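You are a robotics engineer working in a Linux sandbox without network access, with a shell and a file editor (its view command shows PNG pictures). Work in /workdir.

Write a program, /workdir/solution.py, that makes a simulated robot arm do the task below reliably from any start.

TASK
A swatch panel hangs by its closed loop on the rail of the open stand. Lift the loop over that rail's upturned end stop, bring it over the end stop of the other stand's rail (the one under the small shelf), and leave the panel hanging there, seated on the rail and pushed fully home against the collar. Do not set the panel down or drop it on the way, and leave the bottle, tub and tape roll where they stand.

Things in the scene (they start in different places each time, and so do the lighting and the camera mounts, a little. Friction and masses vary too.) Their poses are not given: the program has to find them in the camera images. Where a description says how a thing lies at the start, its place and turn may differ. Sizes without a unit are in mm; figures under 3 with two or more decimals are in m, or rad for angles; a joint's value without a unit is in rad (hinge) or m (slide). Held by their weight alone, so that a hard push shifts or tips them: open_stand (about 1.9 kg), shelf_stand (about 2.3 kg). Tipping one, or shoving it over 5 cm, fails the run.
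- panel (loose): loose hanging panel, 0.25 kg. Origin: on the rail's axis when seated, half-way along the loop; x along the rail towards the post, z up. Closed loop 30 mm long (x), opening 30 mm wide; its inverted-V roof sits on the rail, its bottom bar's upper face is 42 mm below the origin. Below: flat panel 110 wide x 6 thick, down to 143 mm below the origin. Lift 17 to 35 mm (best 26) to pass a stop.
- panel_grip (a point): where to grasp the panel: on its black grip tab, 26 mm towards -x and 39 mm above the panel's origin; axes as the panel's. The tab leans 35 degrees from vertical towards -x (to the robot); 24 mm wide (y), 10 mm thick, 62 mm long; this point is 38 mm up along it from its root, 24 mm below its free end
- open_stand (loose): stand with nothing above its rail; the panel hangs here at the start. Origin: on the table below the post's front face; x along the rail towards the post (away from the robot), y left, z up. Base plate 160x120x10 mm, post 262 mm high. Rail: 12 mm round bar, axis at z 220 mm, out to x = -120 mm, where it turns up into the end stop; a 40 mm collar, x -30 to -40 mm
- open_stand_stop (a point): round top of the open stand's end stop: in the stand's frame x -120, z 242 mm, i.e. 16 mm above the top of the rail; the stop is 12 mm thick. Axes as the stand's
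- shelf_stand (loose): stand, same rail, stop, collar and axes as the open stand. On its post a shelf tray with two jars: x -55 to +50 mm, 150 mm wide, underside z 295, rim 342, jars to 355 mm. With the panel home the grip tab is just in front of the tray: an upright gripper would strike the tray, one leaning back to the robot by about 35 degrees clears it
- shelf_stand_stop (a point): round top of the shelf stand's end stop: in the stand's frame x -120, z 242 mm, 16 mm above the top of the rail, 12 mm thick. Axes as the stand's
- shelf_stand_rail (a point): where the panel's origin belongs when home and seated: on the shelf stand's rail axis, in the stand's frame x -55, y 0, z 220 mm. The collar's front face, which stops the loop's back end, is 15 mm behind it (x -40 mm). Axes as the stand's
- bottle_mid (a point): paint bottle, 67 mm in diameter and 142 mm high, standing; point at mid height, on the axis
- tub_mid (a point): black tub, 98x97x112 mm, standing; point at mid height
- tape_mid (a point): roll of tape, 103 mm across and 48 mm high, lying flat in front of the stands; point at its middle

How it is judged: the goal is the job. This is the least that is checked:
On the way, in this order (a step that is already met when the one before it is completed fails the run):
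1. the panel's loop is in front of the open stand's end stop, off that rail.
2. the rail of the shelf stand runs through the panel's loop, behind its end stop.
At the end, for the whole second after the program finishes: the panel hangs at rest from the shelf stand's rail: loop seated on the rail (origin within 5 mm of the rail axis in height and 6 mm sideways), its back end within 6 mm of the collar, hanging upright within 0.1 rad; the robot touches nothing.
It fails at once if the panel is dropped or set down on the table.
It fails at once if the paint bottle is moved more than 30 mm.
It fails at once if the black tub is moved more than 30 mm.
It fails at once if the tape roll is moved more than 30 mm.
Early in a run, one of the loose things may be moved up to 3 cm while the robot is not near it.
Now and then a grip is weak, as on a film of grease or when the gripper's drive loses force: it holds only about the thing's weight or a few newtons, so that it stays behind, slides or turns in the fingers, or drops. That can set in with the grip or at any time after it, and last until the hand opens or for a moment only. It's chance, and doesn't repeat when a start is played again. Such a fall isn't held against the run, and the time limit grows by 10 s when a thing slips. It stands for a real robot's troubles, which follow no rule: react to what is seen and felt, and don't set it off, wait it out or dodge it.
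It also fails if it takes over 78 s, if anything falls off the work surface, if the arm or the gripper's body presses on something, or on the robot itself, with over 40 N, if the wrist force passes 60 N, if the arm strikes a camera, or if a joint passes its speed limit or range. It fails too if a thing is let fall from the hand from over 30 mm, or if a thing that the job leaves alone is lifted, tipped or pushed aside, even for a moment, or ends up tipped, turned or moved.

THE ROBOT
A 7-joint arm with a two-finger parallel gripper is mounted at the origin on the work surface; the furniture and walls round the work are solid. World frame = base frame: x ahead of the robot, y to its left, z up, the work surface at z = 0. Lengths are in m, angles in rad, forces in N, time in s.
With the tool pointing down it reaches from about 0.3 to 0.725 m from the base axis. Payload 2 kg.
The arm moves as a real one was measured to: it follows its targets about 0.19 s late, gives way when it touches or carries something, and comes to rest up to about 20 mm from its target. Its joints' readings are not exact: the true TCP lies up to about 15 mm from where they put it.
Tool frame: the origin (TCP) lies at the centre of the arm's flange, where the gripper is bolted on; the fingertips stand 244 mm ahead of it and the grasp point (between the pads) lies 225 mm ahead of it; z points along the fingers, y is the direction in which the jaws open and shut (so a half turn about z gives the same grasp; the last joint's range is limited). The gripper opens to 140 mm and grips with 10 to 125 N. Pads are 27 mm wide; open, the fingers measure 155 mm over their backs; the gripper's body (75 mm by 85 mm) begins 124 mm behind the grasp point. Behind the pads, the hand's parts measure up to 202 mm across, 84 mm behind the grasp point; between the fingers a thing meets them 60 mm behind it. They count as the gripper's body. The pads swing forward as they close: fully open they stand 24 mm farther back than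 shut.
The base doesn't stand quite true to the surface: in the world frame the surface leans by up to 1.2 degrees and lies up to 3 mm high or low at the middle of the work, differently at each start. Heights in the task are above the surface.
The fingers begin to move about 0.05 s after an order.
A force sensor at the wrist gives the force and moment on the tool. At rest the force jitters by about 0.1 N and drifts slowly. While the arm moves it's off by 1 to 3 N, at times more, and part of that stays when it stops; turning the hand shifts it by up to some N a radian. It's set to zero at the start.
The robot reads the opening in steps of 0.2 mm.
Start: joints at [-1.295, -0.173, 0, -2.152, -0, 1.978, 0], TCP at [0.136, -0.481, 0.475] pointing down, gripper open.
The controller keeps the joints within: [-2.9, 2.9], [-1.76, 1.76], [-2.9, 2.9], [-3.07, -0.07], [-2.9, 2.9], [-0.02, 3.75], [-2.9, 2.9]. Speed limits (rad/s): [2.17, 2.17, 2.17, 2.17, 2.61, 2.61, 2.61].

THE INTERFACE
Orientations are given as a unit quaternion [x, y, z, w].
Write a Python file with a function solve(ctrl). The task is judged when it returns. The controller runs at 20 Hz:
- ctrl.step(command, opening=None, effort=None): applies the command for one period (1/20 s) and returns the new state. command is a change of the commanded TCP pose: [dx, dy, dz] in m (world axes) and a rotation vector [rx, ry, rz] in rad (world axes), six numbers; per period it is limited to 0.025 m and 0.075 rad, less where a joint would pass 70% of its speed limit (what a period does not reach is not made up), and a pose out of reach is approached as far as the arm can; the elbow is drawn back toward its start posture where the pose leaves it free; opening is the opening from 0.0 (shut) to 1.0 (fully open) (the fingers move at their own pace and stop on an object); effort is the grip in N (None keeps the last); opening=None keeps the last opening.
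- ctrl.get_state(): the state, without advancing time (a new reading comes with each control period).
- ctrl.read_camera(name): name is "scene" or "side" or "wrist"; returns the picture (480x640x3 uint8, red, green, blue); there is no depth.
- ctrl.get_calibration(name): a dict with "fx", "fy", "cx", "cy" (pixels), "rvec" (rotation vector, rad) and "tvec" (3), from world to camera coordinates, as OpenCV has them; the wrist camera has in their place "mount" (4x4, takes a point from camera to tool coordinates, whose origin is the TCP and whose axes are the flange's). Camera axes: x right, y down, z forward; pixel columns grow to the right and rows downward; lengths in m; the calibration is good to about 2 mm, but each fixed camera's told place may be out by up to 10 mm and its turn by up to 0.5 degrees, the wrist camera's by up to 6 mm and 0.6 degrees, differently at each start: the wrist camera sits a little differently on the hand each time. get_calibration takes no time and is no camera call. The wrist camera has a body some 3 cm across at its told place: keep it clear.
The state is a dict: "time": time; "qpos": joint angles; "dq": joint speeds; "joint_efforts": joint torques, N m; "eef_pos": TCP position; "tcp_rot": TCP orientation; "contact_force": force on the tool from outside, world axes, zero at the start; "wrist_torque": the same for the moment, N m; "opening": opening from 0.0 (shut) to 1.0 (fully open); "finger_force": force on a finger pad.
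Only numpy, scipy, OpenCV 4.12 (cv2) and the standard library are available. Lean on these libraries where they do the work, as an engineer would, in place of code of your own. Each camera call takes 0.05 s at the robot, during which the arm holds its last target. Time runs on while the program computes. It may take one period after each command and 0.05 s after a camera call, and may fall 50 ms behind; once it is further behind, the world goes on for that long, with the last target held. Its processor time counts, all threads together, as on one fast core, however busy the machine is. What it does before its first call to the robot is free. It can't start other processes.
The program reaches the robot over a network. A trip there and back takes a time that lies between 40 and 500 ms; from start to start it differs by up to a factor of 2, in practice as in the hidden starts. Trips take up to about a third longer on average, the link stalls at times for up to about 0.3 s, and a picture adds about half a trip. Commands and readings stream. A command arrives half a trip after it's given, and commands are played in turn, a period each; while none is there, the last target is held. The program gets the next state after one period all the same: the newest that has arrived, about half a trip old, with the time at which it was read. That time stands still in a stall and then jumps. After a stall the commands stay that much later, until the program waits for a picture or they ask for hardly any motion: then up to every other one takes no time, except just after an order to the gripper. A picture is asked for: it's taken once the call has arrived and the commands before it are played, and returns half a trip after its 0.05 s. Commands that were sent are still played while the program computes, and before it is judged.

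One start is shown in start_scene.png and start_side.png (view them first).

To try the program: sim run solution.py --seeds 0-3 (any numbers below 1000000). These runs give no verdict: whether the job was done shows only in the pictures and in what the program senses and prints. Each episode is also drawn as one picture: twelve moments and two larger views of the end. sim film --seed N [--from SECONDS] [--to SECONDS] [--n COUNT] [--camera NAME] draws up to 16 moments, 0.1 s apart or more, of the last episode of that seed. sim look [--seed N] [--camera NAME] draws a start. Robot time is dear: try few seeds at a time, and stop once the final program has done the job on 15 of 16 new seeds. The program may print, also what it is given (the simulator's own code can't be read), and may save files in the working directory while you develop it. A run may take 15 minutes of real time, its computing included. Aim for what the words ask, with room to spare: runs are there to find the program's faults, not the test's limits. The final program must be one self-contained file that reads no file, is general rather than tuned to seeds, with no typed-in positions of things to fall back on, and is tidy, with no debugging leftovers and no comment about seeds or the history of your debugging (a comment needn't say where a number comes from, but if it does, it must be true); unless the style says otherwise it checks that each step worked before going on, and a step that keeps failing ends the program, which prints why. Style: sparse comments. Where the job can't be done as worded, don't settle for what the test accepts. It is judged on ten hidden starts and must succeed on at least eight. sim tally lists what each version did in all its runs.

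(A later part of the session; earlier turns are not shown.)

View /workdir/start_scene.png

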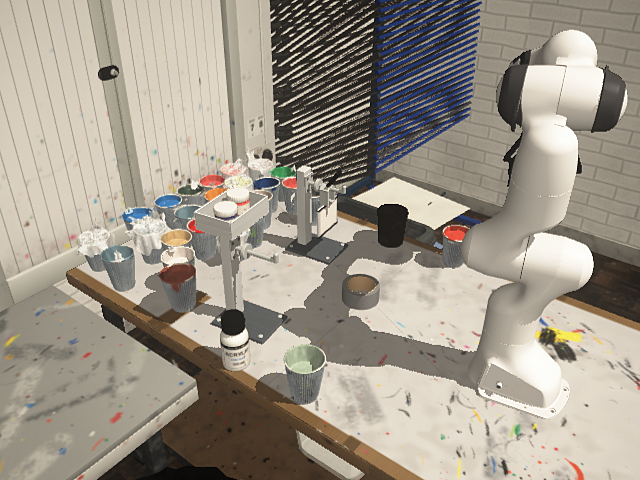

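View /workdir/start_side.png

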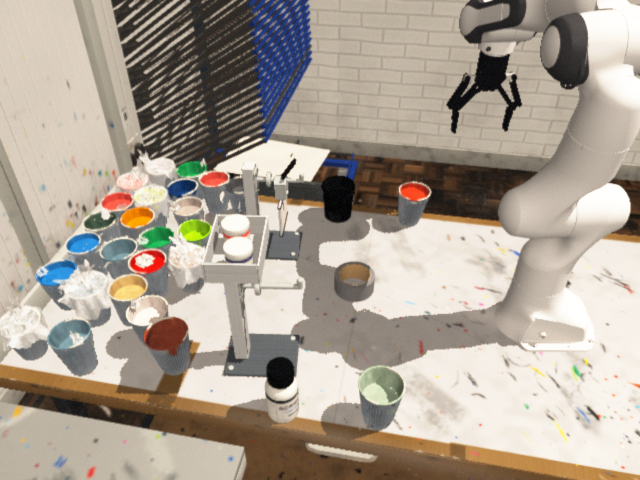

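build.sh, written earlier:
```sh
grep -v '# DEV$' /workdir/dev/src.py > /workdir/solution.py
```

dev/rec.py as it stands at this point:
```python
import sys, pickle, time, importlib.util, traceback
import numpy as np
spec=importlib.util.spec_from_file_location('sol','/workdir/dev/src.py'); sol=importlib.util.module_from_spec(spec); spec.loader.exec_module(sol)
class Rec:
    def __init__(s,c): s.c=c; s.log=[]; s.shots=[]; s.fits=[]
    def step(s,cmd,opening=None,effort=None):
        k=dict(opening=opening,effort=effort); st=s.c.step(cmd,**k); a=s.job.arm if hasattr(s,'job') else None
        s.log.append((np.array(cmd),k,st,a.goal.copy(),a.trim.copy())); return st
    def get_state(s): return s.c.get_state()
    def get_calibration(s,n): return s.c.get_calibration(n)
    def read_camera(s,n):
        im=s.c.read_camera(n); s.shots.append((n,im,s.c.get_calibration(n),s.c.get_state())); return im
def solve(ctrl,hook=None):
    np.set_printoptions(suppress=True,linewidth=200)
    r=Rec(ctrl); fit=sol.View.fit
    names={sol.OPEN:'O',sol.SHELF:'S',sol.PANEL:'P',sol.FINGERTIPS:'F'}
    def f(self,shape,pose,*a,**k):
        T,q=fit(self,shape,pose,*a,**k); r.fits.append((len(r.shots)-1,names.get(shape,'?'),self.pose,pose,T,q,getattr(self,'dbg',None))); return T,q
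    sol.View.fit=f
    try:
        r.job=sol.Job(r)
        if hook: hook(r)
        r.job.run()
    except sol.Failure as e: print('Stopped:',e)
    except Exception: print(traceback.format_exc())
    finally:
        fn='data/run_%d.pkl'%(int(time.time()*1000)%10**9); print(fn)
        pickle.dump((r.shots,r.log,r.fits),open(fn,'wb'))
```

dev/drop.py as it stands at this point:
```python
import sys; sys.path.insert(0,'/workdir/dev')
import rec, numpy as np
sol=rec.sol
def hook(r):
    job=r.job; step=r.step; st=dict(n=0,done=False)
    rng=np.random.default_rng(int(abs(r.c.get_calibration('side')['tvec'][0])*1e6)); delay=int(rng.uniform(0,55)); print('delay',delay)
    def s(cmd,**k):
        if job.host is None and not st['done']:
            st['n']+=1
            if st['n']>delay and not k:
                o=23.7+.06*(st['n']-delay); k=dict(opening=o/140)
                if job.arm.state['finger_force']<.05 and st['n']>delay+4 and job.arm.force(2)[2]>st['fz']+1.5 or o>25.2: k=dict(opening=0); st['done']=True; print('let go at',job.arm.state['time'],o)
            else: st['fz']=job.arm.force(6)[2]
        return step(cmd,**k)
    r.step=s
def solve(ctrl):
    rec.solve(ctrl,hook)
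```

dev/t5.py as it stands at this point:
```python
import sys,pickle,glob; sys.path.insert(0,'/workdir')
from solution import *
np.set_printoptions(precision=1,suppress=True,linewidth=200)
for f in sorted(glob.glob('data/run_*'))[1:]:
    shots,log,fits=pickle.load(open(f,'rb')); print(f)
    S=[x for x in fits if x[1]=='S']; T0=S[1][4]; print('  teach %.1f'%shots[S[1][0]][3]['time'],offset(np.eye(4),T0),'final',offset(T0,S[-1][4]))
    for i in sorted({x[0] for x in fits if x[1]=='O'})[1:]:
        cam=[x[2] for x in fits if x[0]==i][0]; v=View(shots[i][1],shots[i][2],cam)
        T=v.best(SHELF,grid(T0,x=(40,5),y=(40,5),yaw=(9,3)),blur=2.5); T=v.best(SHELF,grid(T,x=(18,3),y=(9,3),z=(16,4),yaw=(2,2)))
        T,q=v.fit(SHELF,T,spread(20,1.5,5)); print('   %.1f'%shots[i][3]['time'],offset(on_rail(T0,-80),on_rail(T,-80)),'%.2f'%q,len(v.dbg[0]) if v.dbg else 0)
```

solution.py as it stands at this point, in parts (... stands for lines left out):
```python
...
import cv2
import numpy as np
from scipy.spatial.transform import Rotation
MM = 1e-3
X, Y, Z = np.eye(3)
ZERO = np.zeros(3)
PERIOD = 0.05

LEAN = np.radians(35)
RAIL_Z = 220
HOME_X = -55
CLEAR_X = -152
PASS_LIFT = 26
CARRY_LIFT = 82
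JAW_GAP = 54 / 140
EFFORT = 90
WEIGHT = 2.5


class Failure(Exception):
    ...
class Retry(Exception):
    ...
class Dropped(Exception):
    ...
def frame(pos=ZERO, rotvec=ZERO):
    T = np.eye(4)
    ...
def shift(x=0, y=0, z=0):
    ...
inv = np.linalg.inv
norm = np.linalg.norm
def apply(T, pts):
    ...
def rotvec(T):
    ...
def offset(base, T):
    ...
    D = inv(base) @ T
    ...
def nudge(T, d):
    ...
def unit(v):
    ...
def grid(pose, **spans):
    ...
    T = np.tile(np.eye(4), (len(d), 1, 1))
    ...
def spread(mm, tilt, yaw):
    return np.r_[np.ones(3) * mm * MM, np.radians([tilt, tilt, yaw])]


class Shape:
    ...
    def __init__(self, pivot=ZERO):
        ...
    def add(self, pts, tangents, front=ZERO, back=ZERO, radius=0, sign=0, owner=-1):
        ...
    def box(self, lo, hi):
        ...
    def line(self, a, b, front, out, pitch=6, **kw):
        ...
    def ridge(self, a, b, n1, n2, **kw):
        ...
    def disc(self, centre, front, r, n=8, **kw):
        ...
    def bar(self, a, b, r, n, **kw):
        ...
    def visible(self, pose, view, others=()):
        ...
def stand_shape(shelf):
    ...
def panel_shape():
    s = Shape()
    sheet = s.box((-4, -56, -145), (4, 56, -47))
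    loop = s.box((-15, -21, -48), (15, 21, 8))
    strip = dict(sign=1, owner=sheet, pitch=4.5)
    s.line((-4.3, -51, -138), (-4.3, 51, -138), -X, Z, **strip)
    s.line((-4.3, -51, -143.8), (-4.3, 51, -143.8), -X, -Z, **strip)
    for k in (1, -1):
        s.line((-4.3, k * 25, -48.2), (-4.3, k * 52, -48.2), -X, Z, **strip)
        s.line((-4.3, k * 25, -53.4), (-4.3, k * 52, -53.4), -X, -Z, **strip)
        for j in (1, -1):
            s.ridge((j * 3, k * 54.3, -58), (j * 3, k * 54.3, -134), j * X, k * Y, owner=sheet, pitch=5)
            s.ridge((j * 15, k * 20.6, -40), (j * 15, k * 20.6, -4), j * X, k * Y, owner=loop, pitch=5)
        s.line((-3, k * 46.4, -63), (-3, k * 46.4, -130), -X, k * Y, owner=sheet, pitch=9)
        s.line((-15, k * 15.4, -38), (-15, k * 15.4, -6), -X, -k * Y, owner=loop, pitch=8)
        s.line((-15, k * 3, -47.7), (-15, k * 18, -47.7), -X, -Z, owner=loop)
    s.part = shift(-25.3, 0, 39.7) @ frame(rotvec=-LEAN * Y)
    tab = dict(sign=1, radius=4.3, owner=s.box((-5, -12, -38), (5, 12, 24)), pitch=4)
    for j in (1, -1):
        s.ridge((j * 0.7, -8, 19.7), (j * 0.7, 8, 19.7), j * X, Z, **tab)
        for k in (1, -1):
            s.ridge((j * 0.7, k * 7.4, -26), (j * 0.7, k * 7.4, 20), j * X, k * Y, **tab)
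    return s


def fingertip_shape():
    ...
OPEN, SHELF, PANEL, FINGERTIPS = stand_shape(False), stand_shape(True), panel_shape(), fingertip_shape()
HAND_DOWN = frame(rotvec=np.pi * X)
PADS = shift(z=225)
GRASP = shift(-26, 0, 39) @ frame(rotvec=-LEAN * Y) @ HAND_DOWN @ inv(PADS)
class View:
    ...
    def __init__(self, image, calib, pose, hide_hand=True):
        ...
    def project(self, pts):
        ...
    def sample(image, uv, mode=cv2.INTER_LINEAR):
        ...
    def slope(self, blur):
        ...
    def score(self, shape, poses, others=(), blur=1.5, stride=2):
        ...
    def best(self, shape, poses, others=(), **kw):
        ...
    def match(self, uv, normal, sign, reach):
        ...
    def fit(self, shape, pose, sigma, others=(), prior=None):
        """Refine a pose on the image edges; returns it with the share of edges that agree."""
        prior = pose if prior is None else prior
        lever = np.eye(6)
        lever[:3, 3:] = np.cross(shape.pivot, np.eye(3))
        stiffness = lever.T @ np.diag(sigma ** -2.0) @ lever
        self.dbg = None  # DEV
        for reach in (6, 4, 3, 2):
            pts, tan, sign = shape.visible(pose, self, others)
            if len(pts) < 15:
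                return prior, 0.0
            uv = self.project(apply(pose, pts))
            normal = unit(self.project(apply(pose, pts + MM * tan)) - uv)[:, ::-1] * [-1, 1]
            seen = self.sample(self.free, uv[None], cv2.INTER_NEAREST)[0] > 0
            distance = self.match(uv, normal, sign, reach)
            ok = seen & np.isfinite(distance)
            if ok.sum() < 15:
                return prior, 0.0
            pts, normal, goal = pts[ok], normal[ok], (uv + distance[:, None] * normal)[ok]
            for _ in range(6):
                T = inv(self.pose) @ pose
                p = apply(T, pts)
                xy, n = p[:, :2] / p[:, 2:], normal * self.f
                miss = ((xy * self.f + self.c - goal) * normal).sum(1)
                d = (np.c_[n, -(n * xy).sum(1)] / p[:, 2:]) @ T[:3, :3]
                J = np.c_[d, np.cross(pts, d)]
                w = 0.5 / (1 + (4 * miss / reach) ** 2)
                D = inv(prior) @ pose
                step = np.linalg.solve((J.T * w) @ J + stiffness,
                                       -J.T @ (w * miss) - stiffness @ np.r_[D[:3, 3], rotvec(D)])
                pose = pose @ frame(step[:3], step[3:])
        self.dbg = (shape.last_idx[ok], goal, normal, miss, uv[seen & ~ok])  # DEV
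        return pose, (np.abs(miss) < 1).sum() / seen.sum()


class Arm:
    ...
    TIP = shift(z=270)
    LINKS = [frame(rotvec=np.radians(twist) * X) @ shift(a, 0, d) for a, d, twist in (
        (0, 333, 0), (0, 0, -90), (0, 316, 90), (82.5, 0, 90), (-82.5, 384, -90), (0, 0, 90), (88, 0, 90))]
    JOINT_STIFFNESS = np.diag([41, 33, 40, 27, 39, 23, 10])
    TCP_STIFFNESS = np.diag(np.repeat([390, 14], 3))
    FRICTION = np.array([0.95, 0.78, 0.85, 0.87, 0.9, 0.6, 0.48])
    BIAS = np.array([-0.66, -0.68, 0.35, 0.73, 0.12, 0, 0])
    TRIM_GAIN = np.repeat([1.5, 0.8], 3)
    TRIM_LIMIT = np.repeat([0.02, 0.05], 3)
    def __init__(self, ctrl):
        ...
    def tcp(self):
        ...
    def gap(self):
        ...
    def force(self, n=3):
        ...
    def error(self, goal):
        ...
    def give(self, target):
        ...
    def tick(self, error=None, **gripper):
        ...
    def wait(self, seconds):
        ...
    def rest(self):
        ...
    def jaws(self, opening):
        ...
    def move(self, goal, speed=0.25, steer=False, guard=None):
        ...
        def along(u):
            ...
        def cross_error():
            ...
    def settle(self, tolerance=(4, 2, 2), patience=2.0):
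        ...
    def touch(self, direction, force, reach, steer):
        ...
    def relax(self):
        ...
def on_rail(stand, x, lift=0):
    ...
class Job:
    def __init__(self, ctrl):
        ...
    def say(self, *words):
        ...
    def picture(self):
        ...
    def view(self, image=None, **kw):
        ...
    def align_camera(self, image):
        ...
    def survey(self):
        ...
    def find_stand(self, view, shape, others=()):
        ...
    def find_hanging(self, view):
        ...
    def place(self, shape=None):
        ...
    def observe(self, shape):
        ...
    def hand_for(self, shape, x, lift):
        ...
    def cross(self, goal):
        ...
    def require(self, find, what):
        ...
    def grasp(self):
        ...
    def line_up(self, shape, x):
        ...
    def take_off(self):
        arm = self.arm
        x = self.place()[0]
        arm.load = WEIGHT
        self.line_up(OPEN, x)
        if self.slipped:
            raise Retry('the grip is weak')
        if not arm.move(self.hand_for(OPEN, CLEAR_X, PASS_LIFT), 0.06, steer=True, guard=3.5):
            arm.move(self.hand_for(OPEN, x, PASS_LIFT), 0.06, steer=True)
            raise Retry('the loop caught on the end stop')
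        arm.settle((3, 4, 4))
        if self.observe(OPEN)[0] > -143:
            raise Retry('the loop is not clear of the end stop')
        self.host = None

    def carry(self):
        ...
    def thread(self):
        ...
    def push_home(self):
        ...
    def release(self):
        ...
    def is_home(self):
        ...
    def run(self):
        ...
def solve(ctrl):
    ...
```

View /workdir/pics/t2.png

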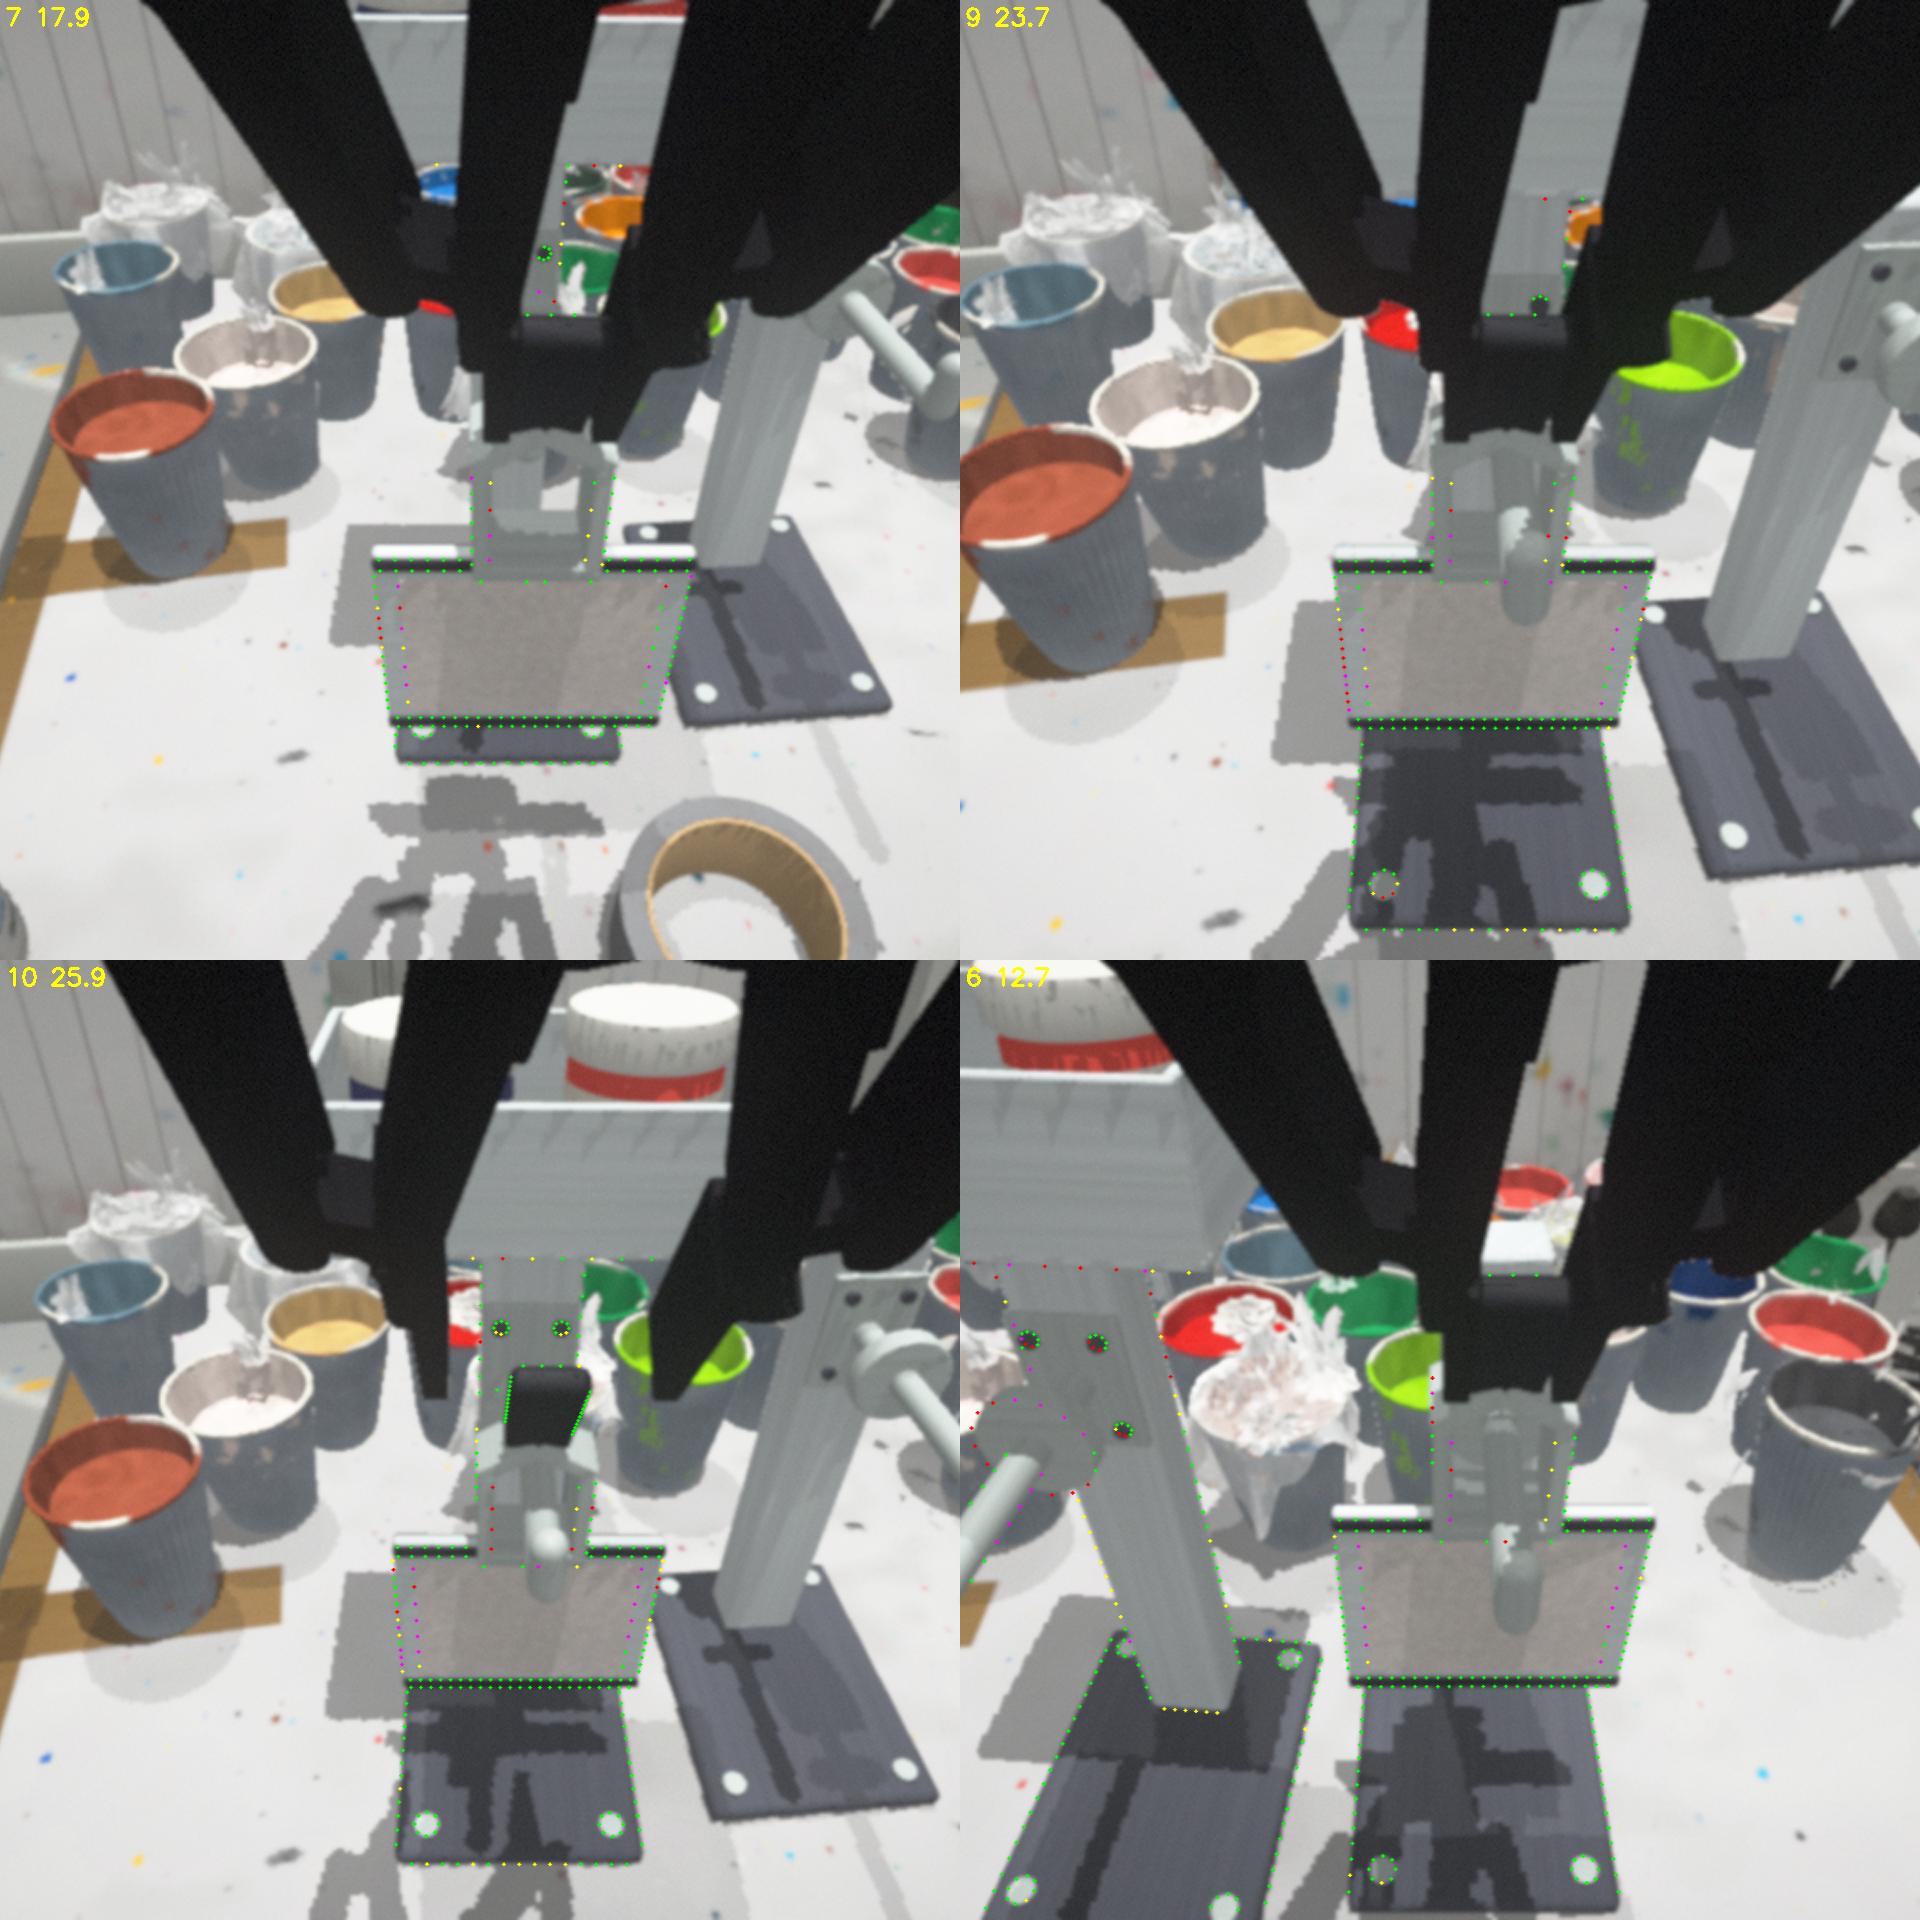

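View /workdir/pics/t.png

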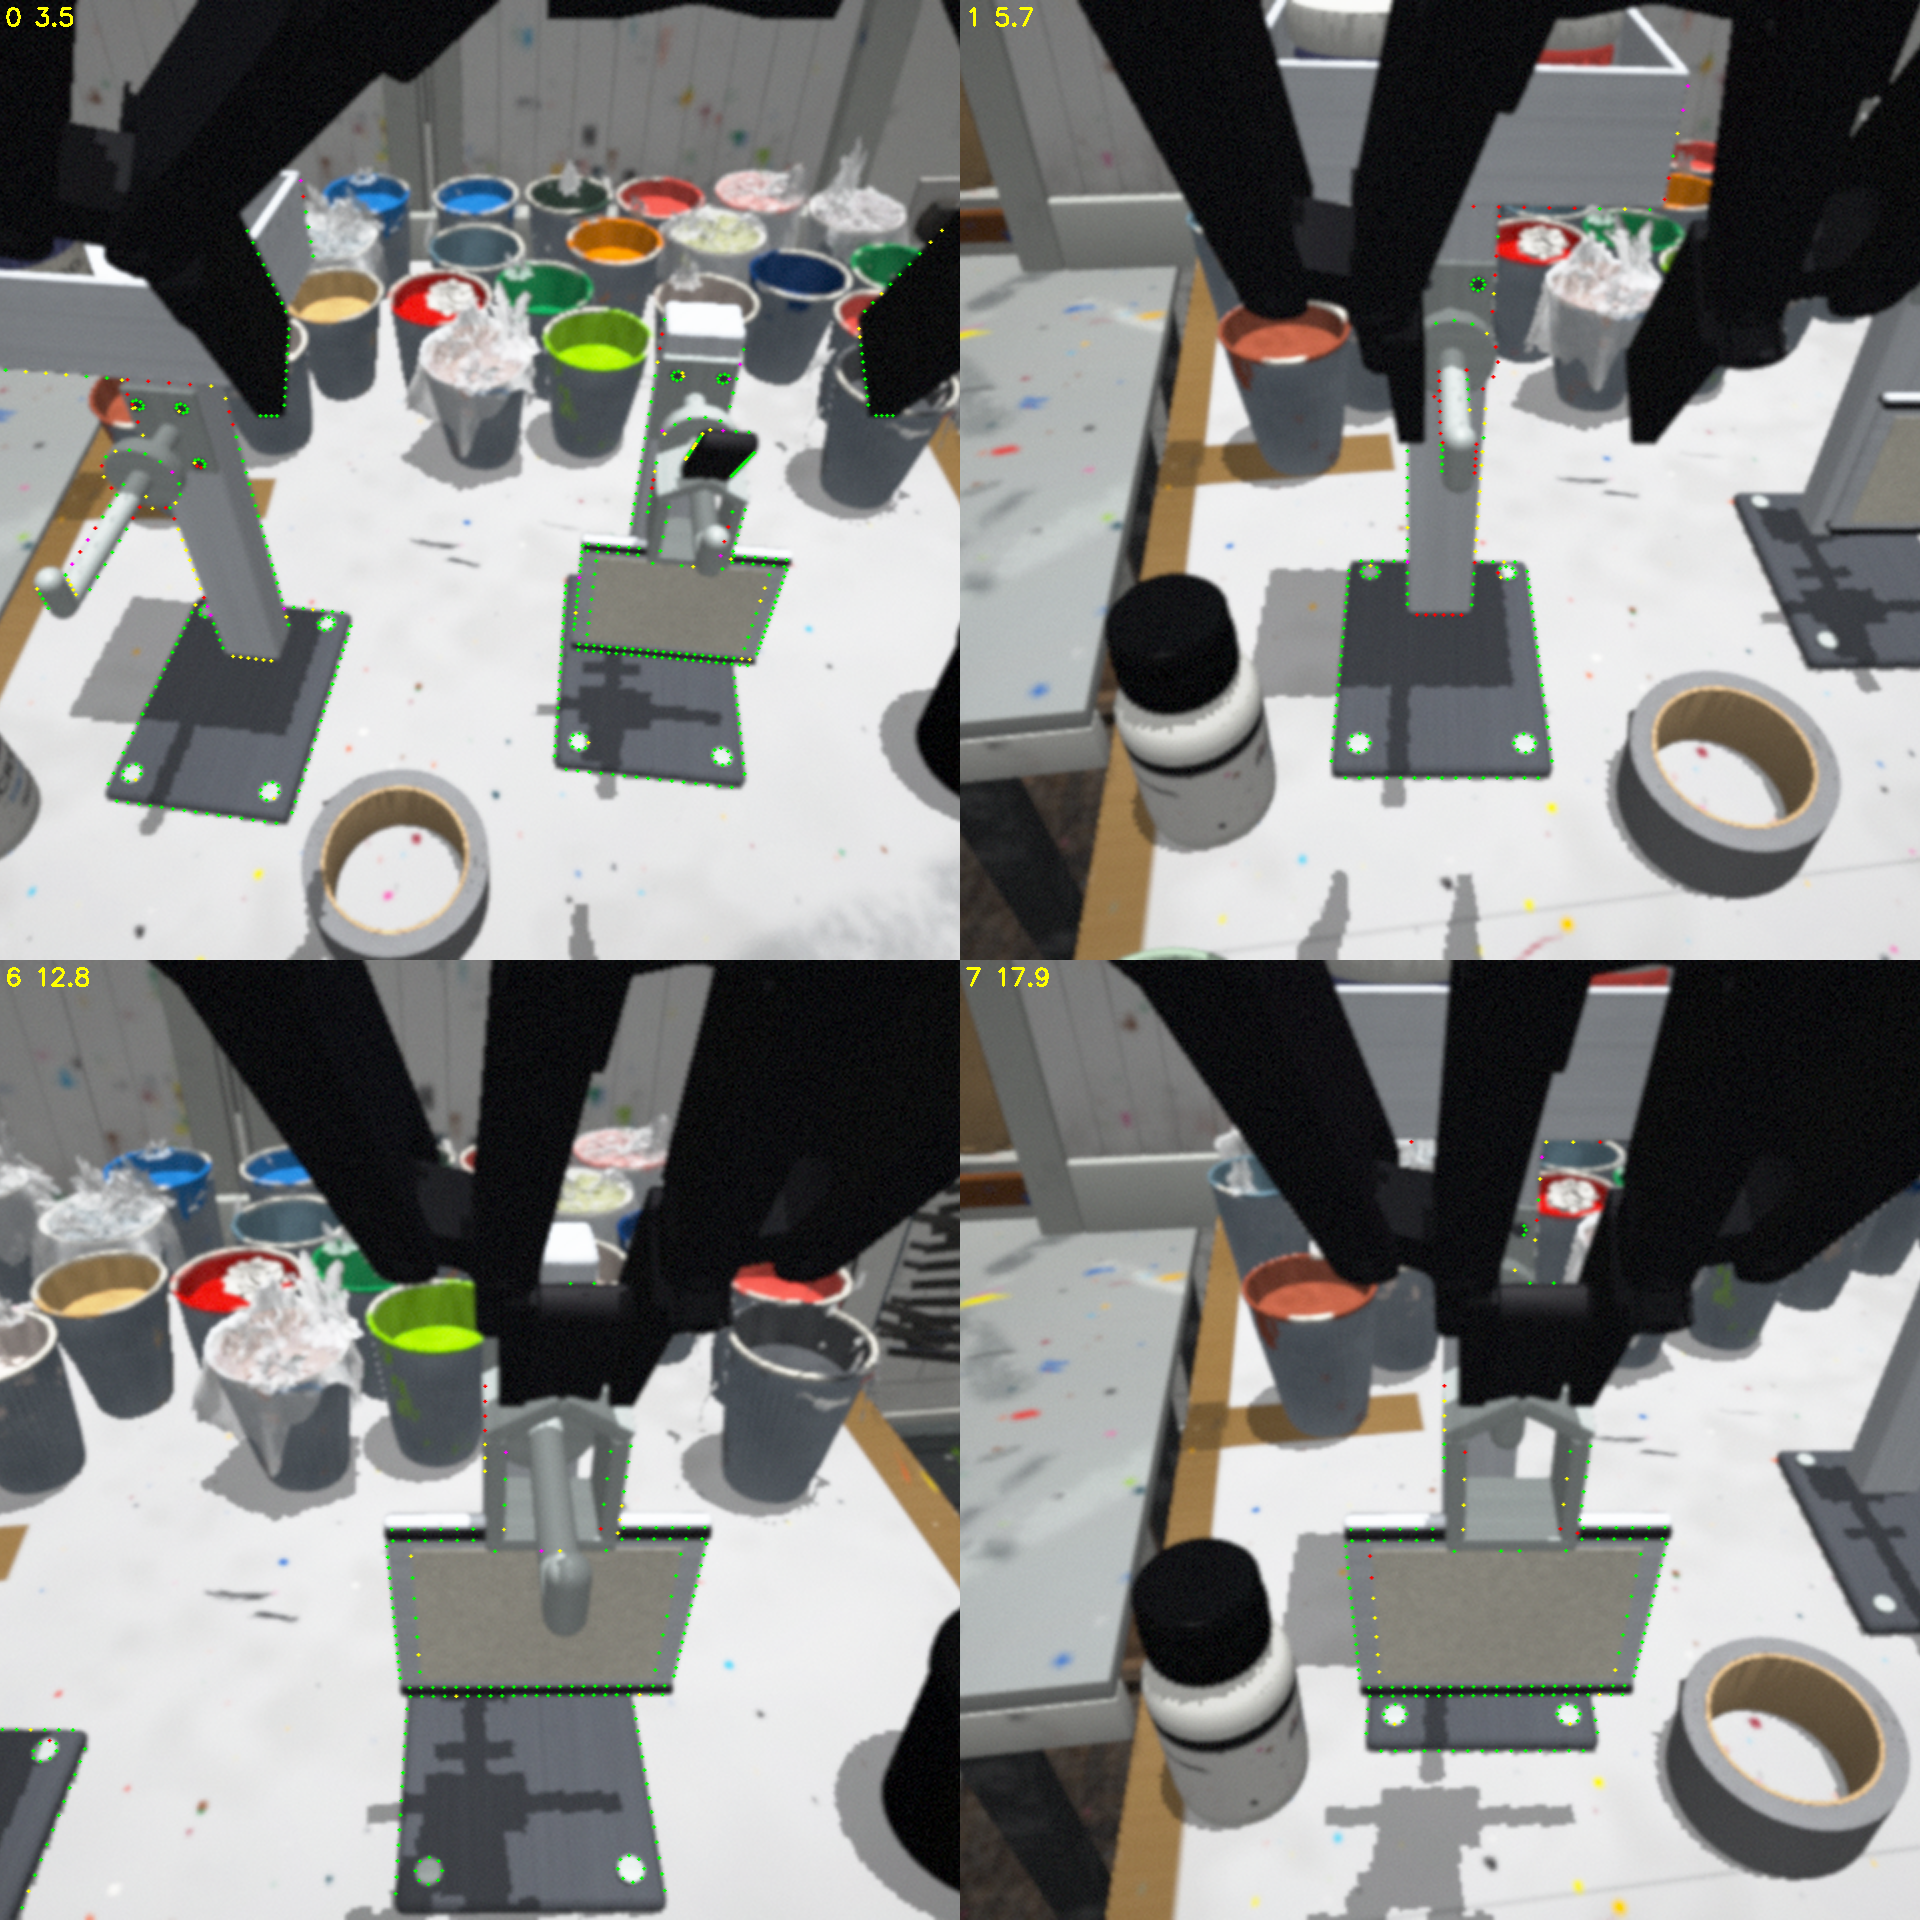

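```bash
cd /workdir; python3 - <<'E'
s=open('dev/src.py').read()
def rep(a,b):
    global s
    assert s.count(a)==1,(a,s.count(a))
    s=s.replace(a,b)
rep('''    return np.r_[np.ones(3) * mm * MM, np.radians([tilt, tilt, yaw])]''','''    """Standard deviations of a pose's six components, from mm and degrees."""
    return np.r_[np.ones(3) * mm * MM, np.radians([tilt, tilt, yaw])]''')
rep("def fit(self, shape, pose, sigma, prior=None):","def fit(self, shape, pose, sigma, prior=None, expect=25):")
rep('''returns it with the share of edges that agree."""''','''returns it with the share of the expected edges that agree."""''')
rep("/ seen.sum()\n","/ max(seen.sum(), expect)\n")
rep("T, agree = view.fit(shape, T, spread(20, 1.5, 5))","T, agree = view.fit(shape, T, spread(20, 1.5, 5), expect=70)")
rep('''        for j in (1, -1):
            s.ridge((j * 3,''','''        for z in (-50.6, -140.7):
            s.line((-5, k * 55, z - 0.7), (-5, k * 55, z + 0.7), -X, k * Y, **strip)
        for j in (1, -1):
            s.ridge((j * 3,''')
a=s.index("        known = self.stands[SHELF]\n"); b=s.index("    def find_held")
s=s[:a]+'''        view, known = view.behind(PANEL, self.panel), self.stands[SHELF]
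        T = view.best(SHELF, grid(known, x=(40, 5), y=(40, 5), yaw=(9, 3)), blur=2.5)
        T = view.best(SHELF, grid(T, x=(9, 3), y=(9, 3), z=(4, 4), yaw=(2, 2)))
        T, agree = view.fit(SHELF, T, spread(np.array([20, 20, 1.5]), 0.5, 5), prior=known, expect=110)
        x, y, _, _, _, yaw = offset(on_rail(known, -80), on_rail(T, -80))
        self.say('recheck', offset(on_rail(known, -80), on_rail(T, -80)).round(1), round(agree, 2))  # DEV
        if agree > 0.55 and (np.hypot(x, y) > 7 or abs(yaw) > 2):
            self.stands[SHELF] = known @ shift(x - 80, y) @ frame(rotvec=np.radians(yaw) * Z) @ shift(80)
        return agree > 0.55

'''+s[b:]
rep("grid(known, x=(10, 2), y=(10, 2))","grid(known, x=(12, 2), y=(14, 2))")
rep('''self.hand_for(SHELF, CLEAR_X - 4, CARRY_LIFT)),
                  self.hand_for(SHELF, CLEAR_X, PASS_LIFT))''','''self.hand_for(SHELF, ENTRY_X - 4, CARRY_LIFT)),
                  self.hand_for(SHELF, ENTRY_X, PASS_LIFT))''')
rep("self.thread(CLEAR_X)","self.thread(ENTRY_X)")
rep("CLEAR_X = -152\n","CLEAR_X = -152\nENTRY_X = -158\n")
rep("self.line_up(OPEN, x)","self.line_up(OPEN, min(x, -64))")
open('dev/src.py','w').write(s)
E
sh dev/build.sh
cat > dev/t6.py <<'E'
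import sys,pickle,glob; sys.path.insert(0,'/workdir/dev')
from src import *
np.set_printoptions(precision=1,suppress=True,linewidth=200)
class J(Job):
    def __init__(s): s.stands={}
    def say(s,*w): print(*w,end=' ')
for f in sorted(glob.glob('data/run_*'))[1:]:
    shots,log,fits=pickle.load(open(f,'rb'))
    S=[x for x in fits if x[1]=='S']; T0=S[1][4]
    i=max(x[0] for x in fits if x[1]=='O'); P=[x for x in fits if x[0]==i and x[1]=='P'][-1]
    j=J(); j.stands[SHELF]=T0; j.panel=P[4]; ok=j.recheck_shelf(View(shots[i][1],shots[i][2],P[2]))
    print(f[-13:],ok,'err',offset(on_rail(S[-1][4],-80),on_rail(j.stands[SHELF],-80)),'spacing %.0f'%offset(T0,P[4])[1])
E
python3 dev/t6.py
cat > dev/slip.py <<'E'
import sys; sys.path.insert(0,'/workdir/dev')
import rec, numpy as np
sol=rec.sol
def make(mode):
  def hook(r):
    job=r.job; step=r.step; st=dict(n=0,done=False)
    def s(cmd,opening=None,effort=None):
        a=job.arm
        if opening is not None and st['n']: st['done']=True
        if not st['done']:
            if mode=='stop': start=a.holding and job.host is sol.OPEN and sol.offset(sol.on_rail(job.stands[sol.OPEN],0),a.tcp@job.held)[0]<-103
            elif mode=='entry': start=a.holding and job.host is None and abs(sol.offset(sol.on_rail(job.stands[sol.SHELF],0),a.tcp@job.held)[:2]-[-125,0]).max()<12
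            else: start=job.host is None
            if st['n'] or start:
                st['n']+=1; n=st['n']-12
                if mode=='weak' and n>0: opening=min(23.7+.02*n,23.93)/140
                if mode=='moment' and n>0:
                    opening=(23.9 if n<5 else 24.1 if n<6 else 0)/140; st['done']=n>=6
                if mode in('stop','entry'): opening=26/140 if st['n']<5 else 0; st['done']=st['n']>=5
        return step(cmd,opening,effort)
    r.step=s
  return lambda ctrl: rec.solve(ctrl,hook)
E
for m in weak moment stop entry; do printf "import sys; sys.path.insert(0,'/workdir/dev')\nimport slip\nsolve=slip.make('$m')\n" > dev/s_$m.py; done
(sim run dev/s_weak.py --seeds 24; sim run dev/s_moment.py --seeds 25;  sim run dev/s_stop.py --seeds 26; sim run dev/s_entry.py --seeds 27) | grep -v -e 'stand [TF]' -e tips
```

```text
recheck [-1.2  5.  -0.6  0.4 -0.1  0.2] 0.89 217025823.pkl True err [ 0.7 -0.9  0.7 -0.1  0.3  0.2] spacing 169
recheck [ -2.2 -10.    0.9   0.5  -0.4   0.2] 0.82 217026391.pkl True err [-5.   5.1  1.6  0.1 -0.3  0.5] spacing 273
recheck [-30.2   0.3  -1.3  -0.5   0.2  -0.4] 0.89 217074934.pkl True err [-5.3 -7.7  1.9 -0.2 -0.3 -0.1] spacing -357
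recheck [ 0.7 -8.7 -1.3 -0.3  0.  -0.2] 0.77 217452741.pkl True err [-2.2 -8.7  2.  -0.1 -0.3 -0.2] spacing -291
recheck [ -1.7 -10.3   1.6   0.5  -0.4   0.5] 0.8 217483179.pkl True err [-3.5  4.5  0.8  0.1 -0.   0.4] spacing 272
recheck [15.1 -3.2 -0.1  0.6 -0.3  0.3] 0.9 217655607.pkl True err [-3.5  3.2  2.2 -0.1  0.2  0.3] spacing 179
recheck [18.9  2.5  0.5  0.8 -0.2  0.4] 0.89 217661520.pkl True err [-2.2  2.1  1.   0.1  0.6  0.5] spacing 244
recheck [20.   2.4 -0.7  0.7 -0.3  0.3] 0.88 217950432.pkl True err [-2.4  2.4  1.4 -0.   0.3  0.1] spacing 247
recheck [-0.3  4.6 -1.4  0.2 -0.1  0.1] 0.92 217951029.pkl True err [-0.9 -2.   0.9  0.2 -0.   0.1] spacing 212
recheck [-0.1 -1.3 -1.4 -0.1  0.1 -0.1] 0.85 217957356.pkl True err [-1.2 -0.5  0.6 -0.1 -0.2  0. ] spacing -157
recheck [-13.5  -7.9  -2.6  -0.5  -0.1  -0.2] 0.77 217966350.pkl True err [-2.7 -1.9  3.  -0.1 -0.6 -0.3] spacing -197
recheck [ 2.1 -4.3 -0.1  0.   0.1 -0.6] 0.38 218384135.pkl False err [-3.2 -0.   1.6 -0.3 -0.4  0.1] spacing -285
recheck [  6.4 -11.3  -0.   -0.1  -0.1  -0.1] 0.55 218386666.pkl True err [-1.   7.7  1.  -0.  -0.4 -0.2] spacing 262
recheck [ 0.1 -2.3 -1.1 -0.4  0.  -0.2] 0.78 218387602.pkl True err [-3.7  0.8  1.6 -0.1 -0.4  0.2] spacing -152
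recheck [-9.6 29.3 -1.5  0.4 -0.2  0.5] 0.9 218398111.pkl True err [ 0.8  3.8  1.  -0.1  0.2  0.6] spacing 251
seed 24: ran (21.07 s, 0.88 s of it while the program computed)
  peaks (forces smoothed over 0.04 s; joint_speed as a share of its limit): {'wrist_N': 4.11, 'joint_speed': 0.43}
  printed:
      3.4 s: panel [-62.   -2.   -3.5  -0.4   0.1   0.3] 0.86
      7.7 s: panel [-64.9   0.   -0.8  -0.1  -0.1  -0.1] 0.97
      9.4 s: panel [-65.5   0.2  -0.2  -0.1  -0.1   0. ] 0.96
     11.2 s: rel [-66.6   0.2   0.5  -0.1  -0.2   0.1] held [-2.1  1.   0.4  0.  -0.2  0.1] stand d [ 0.5  1.3  0.1  0.  -0.   0.1] 0.95 0.83 [ 0.1 -0.4 -0.3] 54.0 0
     11.7 s: rel [-65.8   0.2   0.4  -0.2  -0.2   0.2] held [-2.   0.2 -0.4 -0.1 -0.1  0.2] stand d [-0.4 -0.4  0.  -0.   0.  -0. ] 0.93 0.86 [ 0.3 -0.6 -1.1] 21.9 78
     12.7 s: rel [-63.4   1.   27.1  -0.   -0.3   0.1] held [-2.6  0.4  0.1 -0.2 -0.2  0.1] stand d [-0.9 -0.7 -0.2 -0.1  0.   0.1] 0.93 0.97 [ 0.1 -0.8 -3.3] 21.9 78
     12.7 s: recheck [ 1.2 -4.1 -3.  -0.5 -0.1 -0.4] 0.83
    Stopped: cannot see the panel between the fingers
    data/run_218539666.pkl
seed 24 drawn, picture: /workdir/pics/film_35_24.png
1 run
seed 25: ran (35.46 s, 1.32 s of it while the program computed)
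  peaks (forces smoothed over 0.04 s; joint_speed as a share of its limit): {'wrist_N': 4.22, 'joint_speed': 0.35}
  printed:
      3.4 s: panel [-85.9  -0.6   1.1   0.1   0.3  -0.3] 0.87
      7.8 s: panel [-83.2   0.1  -1.   -0.    0.7  -0. ] 0.96
      9.4 s: panel [-85.3  -0.    0.2  -0.    0.3   0.2] 0.95
     11.0 s: rel [-85.4  -0.1   0.4   0.    0.3   0.2] held [-1.   0.1 -0.9 -0.2 -0.  -0.1] stand d [ 0.5  1.5 -0.2  0.  -0.   0.1] 0.91 0.96 [-0.2  0.2  0.8] 54.0 0
     11.6 s: rel [-84.7  -0.    0.4  -0.1   0.3   0. ] held [-1.5 -0.  -2.  -0.3  0.1 -0.3] stand d [-0.5 -0.2 -0.6  0.   0.   0. ] 0.91 0.93 [-0.6  0.2  0.5] 21.7 78
     12.6 s: rel [-83.2   0.6  26.9   0.1   0.2   0.3] held [-1.1 -0.2 -2.4 -0.2  0.3 -0.1] stand d [ 0.1 -1.3 -0.2  0.  -0.  -0. ] 0.95 1.0 [-0.2 -0.1 -2.3] 21.7 78
     12.6 s: recheck [15.4 -7.9  1.7  0.5 -0.3  0.4] 0.86
     17.0 s: rel [-170.     4.7   12.     0.4   11.1   -1.2] held [-11.7  -0.  -16.4   0.3  11.6  -1.2] stand d [ 0.  -4.8  0.9  0.  -0.  -0.1] 0.89 0.76 [-0.3 -0.1 -2.2] 19.6 122
     18.1 s: rel [-157.4   -0.1   27.6   -0.2   11.2   -0.3] held [-12.    0.1 -16.1   0.2  11.4  -1.3] stand d [-0.3 -0.3 -1.2  0.1 -0.  -0. ] 0.9 0.94 [ 0.  -0.  -1.7] 19.6 122
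     20.8 s: rel [-86.3  -1.6   6.2  -0.1  12.    0. ] held [-11.8   0.2 -16.1   0.2  11.6  -1.3] stand d [ 1.6  2.1  0.8 -0.  -0.1 -0. ] 0.88 0.93 [ 0.1  0.2 -2.2] 19.6 122
     20.8 s: the grip is weak
     24.3 s: panel [-90.2   0.2   0.4  -0.6  -0.4  -1. ] 0.97
     24.3 s: gap to the collar 34.8 mm, sideways 0.2 mm, height 0.4 mm
     25.6 s: panel [-90.9   0.9   0.2  -0.7  -0.6  -1.2] 0.95
     27.7 s: rel [-91.1   0.9   0.2  -0.7  -0.7  -1.2] held [ 0.4  1.8 -1.2  0.1 -0.2  0.1] stand d [ 0.8  1.6  0.   0.1 -0.1  0. ] 0.96 0.85 [-0.  -0.   0.3] 54.0 0
     28.2 s: rel [-90.1   0.9   0.5  -0.9  -0.7  -0.8] held [ 0.7  0.5 -0.7 -0.1 -0.2  0.4] stand d [-0.  -0.6  0.1  0.  -0.   0. ] 0.95 0.96 [-0.3  0.9  1. ] 21.7 78
     29.2 s: rel [-67.8  -2.3   7.   -0.1   0.2  -0.2] held [ 0.7  0.5 -0.8 -0.1 -0.1  0.4] stand d [-0.5  0.4 -0.4 -0.1 -0.1 -0. ] 0.93 0.89 [-0.2  0.1 -2.4] 21.7 78
     31.1 s: rel [-57.8   0.8   2.4  -0.2   0.3   0.2] held [ 0.4  0.7 -0.8 -0.2 -0.   0.4] stand d [-0.1  0.6  0.3 -0.  -0.1 -0.1] 0.92 0.94 [-2.1 -0.3 -1.6] 21.7 78
     34.0 s: panel [-56.8  -0.    0.3   0.2  -0.3   0.8] 0.91
     34.0 s: gap to the collar 1.5 mm, sideways -0.0 mm, height 0.3 mm
     34.0 s: the panel hangs at home
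    data/run_218607603.pkl
seed 25 drawn, picture: /workdir/pics/film_36_25.png
1 run
seed 26: ran (64.69 s, 1.43 s of it while the program computed)
  peaks (forces smoothed over 0.04 s; joint_speed as a share of its limit): {'wrist_N': 5.06, 'joint_speed': 0.33}
  printed:
      3.4 s: panel [-88.6   0.5   0.9  -0.2   0.2  -0.1] 0.94
      7.1 s: panel [-88.4   0.1   0.3  -0.1   0.    0.1] 0.96
      8.7 s: panel [-87.5   0.2   0.4  -0.    0.3   0. ] 0.93
     10.3 s: rel [-88.2   0.1   0.9  -0.    0.2   0.1] held [-0.6  1.2  1.4 -0.  -0.3  0.1] stand d [ 0.3  1.5  0.3  0.  -0.   0. ] 0.94 0.95 [ 0.4  0.2 -0.2] 54.0 0
     10.8 s: rel [-87.2   0.2   0.8  -0.1   0.2   0.3] held [-1.   0.2 -0.2 -0.1 -0.2  0.3] stand d [-0.6 -0.2 -0.6  0.   0.   0. ] 0.93 0.93 [ 0.6  0.9 -0.1] 21.9 78
     12.5 s: rel [-87.3   0.1  26.2   0.1   0.    0. ] held [-0.9  0.1 -0.4 -0.  -0.1  0.3] stand d [ 0.2 -0.3  0.  -0.1 -0.   0. ] 0.93 0.96 [ 0.4  0.3 -2.3] 21.9 78
     12.5 s: recheck [15.6 17.2 -0.4  0.4 -0.3  0.2] 0.81
     14.3 s: rel [-98.9  -0.2   7.8   0.3   3.4  -1.2] held [  5.    0.  -16.5   0.2   3.2  -0.8] stand d [-1.5  0.2 -3.   0.1  0.  -0.1] 0.89 0.92 [ 1.2  0.4 -0.8] 18.5 123
     14.3 s: the grip is weak
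     17.9 s: panel [-97.8   0.    0.5  -0.    0.2   0.4] 0.95
     19.2 s: panel [-97.    0.3  -0.1  -0.1   0.4   0.4] 0.94
     21.6 s: rel [-97.9   0.2   0.7  -0.    0.2   0.3] held [-0.8  1.  -0.2  0.1 -0.2  0. ] stand d [-0.2  1.3 -0.7  0.  -0.   0.1] 0.95 0.95 [ 0.2  0.4 -0.1] 54.0 0
     22.2 s: rel [-97.4   0.    1.   -0.2   0.1   0.9] held [-1.   0.3  0.4 -0.1 -0.2  0.6] stand d [-0.1  0.   0.3 -0.  -0.   0.1] 0.93 0.95 [0.5 0.3 0.2] 21.9 78
     23.6 s: rel [-97.    0.   26.4   0.1  -0.   -0. ] held [-0.9  0.3  0.2 -0.1 -0.2  0.6] stand d [-0.1 -0.4 -0.3 -0.  -0.   0. ] 0.94 0.96 [ 0.3  0.3 -2. ] 21.9 78
     23.6 s: recheck [-0.2 -0.1 -1.   0.5 -0.3  0. ] 0.83
     27.6 s: rel [-160.6    3.3   25.5    0.1   -0.1   -0. ] held [-0.7  0.3  0.1 -0.  -0.1  0.6] stand d [ 3.2 -1.3  1.2  0.  -0.1 -0. ] 0.96 0.72 [ 0.2  0.2 -2. ] 21.9 78
     30.8 s: rel [-69.2   0.2   9.5  -0.2   0.2   0.1] held [-0.6  0.3  0.1 -0.1 -0.1  0.6] stand d [ 0.   0.7 -1.7  0.  -0.  -0. ] 0.93 0.97 [ 0.6  0.1 -2. ] 21.9 78
     32.9 s: rel [-55.4  -0.2   3.7  -0.1   0.2   0. ] held [-0.8  0.4  0.2 -0.1  0.   0.5] stand d [-1.   0.4 -0.7 -0.  -0.  -0. ] 0.95 0.94 [-0.8  0.6 -1.7] 21.9 78
     36.2 s: panel [-69.8   0.1   0.3   0.5  -0.2   1.3] 0.93
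     36.2 s: gap to the collar 14.5 mm, sideways 0.1 mm, height 0.3 mm
     37.3 s: panel [-69.4  -0.    0.1   0.5  -0.1   1.3] 0.89
     39.8 s: rel [-70.4  -0.1   0.8   0.5  -0.3   1.3] held [-1.3  0.8 -0.  -0.  -0.2 -0. ] stand d [-0.4  1.5 -0.4  0.  -0.   0. ] 0.92 0.92 [ 0.4  0.5 -0.1] 54.0 0
     40.3 s: rel [-69.1  -0.1   0.3   0.5  -0.3   1.6] held [-0.9 -0.1  0.2 -0.1 -0.1  0.3] stand d [-0.2 -0.3  0.7 -0.   0.   0. ] 0.95 0.94 [0.6 0.5 0.1] 21.9 78
     42.2 s: rel [-57.5  -0.2   2.3  -0.1   0.3  -0.1] held [-1.3  0.2  0.3 -0.2 -0.   0.3] stand d [-0.1 -0.   0.   0.  -0.  -0. ] 0.94 0.94 [-1.   0.2 -1.8] 21.9 78
     45.1 s: panel [-66.2   0.1   0.3   0.4  -0.2   1.1] 0.9
     45.1 s: gap to the collar 10.9 mm, sideways 0.1 mm, height 0.3 mm
     46.3 s: panel [-65.9   0.1  -0.2   0.4  -0.2   1. ] 0.91
     48.9 s: rel [-67.   -0.    0.6   0.3  -0.4   0.9] held [-1.7  2.4  1.2  0.  -0.2  0. ] stand d [-0.   1.2 -0.7 -0.  -0.   0. ] 0.92 0.93 [0.3 0.1 0.1] 54.0 0
     49.5 s: rel [-64.9  -0.    0.6   0.2  -0.4   2.3] held [-1.6  0.9  1.8 -0.2 -0.1  1.4] stand d [-0.5 -0.1  0.7 -0.  -0.   0.1] 0.92 0.96 [-0.2 -0.2 -0.2] 21.9 79
     50.9 s: rel [-57.2   1.    2.9   0.2   0.2  -0.1] held [-1.6  0.9  1.8 -0.2  0.   1.4] stand d [-0.4 -0.7 -0.2 -0.  -0.1  0.1] 0.93 0.95 [-0.8  0.8 -1.7] 21.9 78
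     54.2 s: panel [-67.1   0.1   0.5   0.2  -0.1   1.3] 0.91
     54.2 s: gap to the collar 11.5 mm, sideways 0.1 mm, height 0.5 mm
     55.3 s: panel [-66.7   0.1  -0.1   0.2  -0.1   1.1] 0.91
     57.7 s: rel [-67.5  -0.1   0.4   0.3  -0.3   1.1] held [-0.9  1.7 -0.3  0.  -0.2  0. ] stand d [-0.2  1.4 -0.3 -0.   0.   0.1] 0.9 0.92 [ 0.4 -0.  -0.2] 54.0 0
     58.3 s: rel [-65.7   0.    0.5   0.2  -0.2   2. ] held [-0.7  0.5  0.1 -0.1 -0.1  0.9] stand d [-0.4 -0.1  0.3 -0.  -0.   0.1] 0.93 0.96 [ 0.  -0.2 -0.2] 21.9 78
     60.2 s: rel [-57.   -0.5   1.7  -0.2   0.4  -0.1] held [-1.   0.7  0.2 -0.2 -0.1  1. ] stand d [-0.  -0.1  0.2  0.  -0.   0.1] 0.92 0.93 [-1.1  0.2 -1.6] 21.9 78
     63.2 s: panel [-65.2   0.1   0.4   0.3  -0.1   1.1] 0.91
     63.2 s: gap to the collar 9.8 mm, sideways 0.1 mm, height 0.4 mm
    Stopped: the panel is not home after five tries
    data/run_218721386.pkl
seed 26 drawn, picture: /workdir/pics/film_37_26.png
1 run
seed 27: ran (23.82 s, 1.33 s of it while the program computed)
  peaks (forces smoothed over 0.04 s; joint_speed as a share of its limit): {'wrist_N': 4.01, 'joint_speed': 0.33}
  printed:
      3.4 s: panel [-57.2  -1.9  -4.4  -0.1   0.5   0.3] 0.87
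      8.3 s: panel [-61.    0.1  -0.5  -0.1   0.1   0.2] 0.98
     10.0 s: panel [-61.6   0.3  -0.1  -0.1   0.    0. ] 0.97
     11.7 s: rel [-62.    0.1   0.2  -0.   -0.    0. ] held [-1.6  2.1  0.3  0.2 -0.1  0.1] stand d [ 0.6  0.9  0.4  0.  -0.   0. ] 0.97 0.95 [-0.2  1.6  0.6] 54.0 0
     12.2 s: rel [-60.8   0.1   0.2   0.    0.1   1.4] held [-1.   0.9 -0.3  0.2  0.1  1.5] stand d [-0.2 -0.3 -0.2 -0.   0.   0.1] 0.96 0.98 [-0.3  1.7 -0.9] 21.9 78
     13.3 s: rel [-61.1   1.9  27.7   0.2  -0.2   0.5] held [-1.   0.9 -0.4  0.2  0.2  1.5] stand d [-1.  -0.4 -0.7 -0.   0.   0. ] 0.94 1.0 [-0.5  1.4 -1.8] 21.9 78
     13.3 s: recheck [-0.2 -3.3 -1.9 -0.4  0.1 -0.2] 0.84
     18.0 s: rel [-160.7    0.7   26.1   -0.4   -0.4   -0.2] held [-2.9  1.3  1.2  0.1 -0.2  1.4] stand d [ 0.1  0.1  0.3  0.  -0.  -0. ] 0.9 0.91 [-0.4  1.7 -2.5] 21.9 78
     19.5 s: the loop caught on the end stop
     19.6 s: the panel left the fingers
     22.1 s: panel? [-100.    -9.6  216.8   -3.9    3.1   10.4] 0.4
     22.3 s: panel? [-115.8   -9.   238.8    0.9    1.8   10. ] 0.32
     22.4 s: panel? [-141.7  -12.9  221.2    4.4    0.5    6.4] 0.43
    Stopped: the panel is on neither rail; it has fallen
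    data/run_218774391.pkl
seed 27 drawn, picture: /workdir/pics/film_38_27.png
1 run
```

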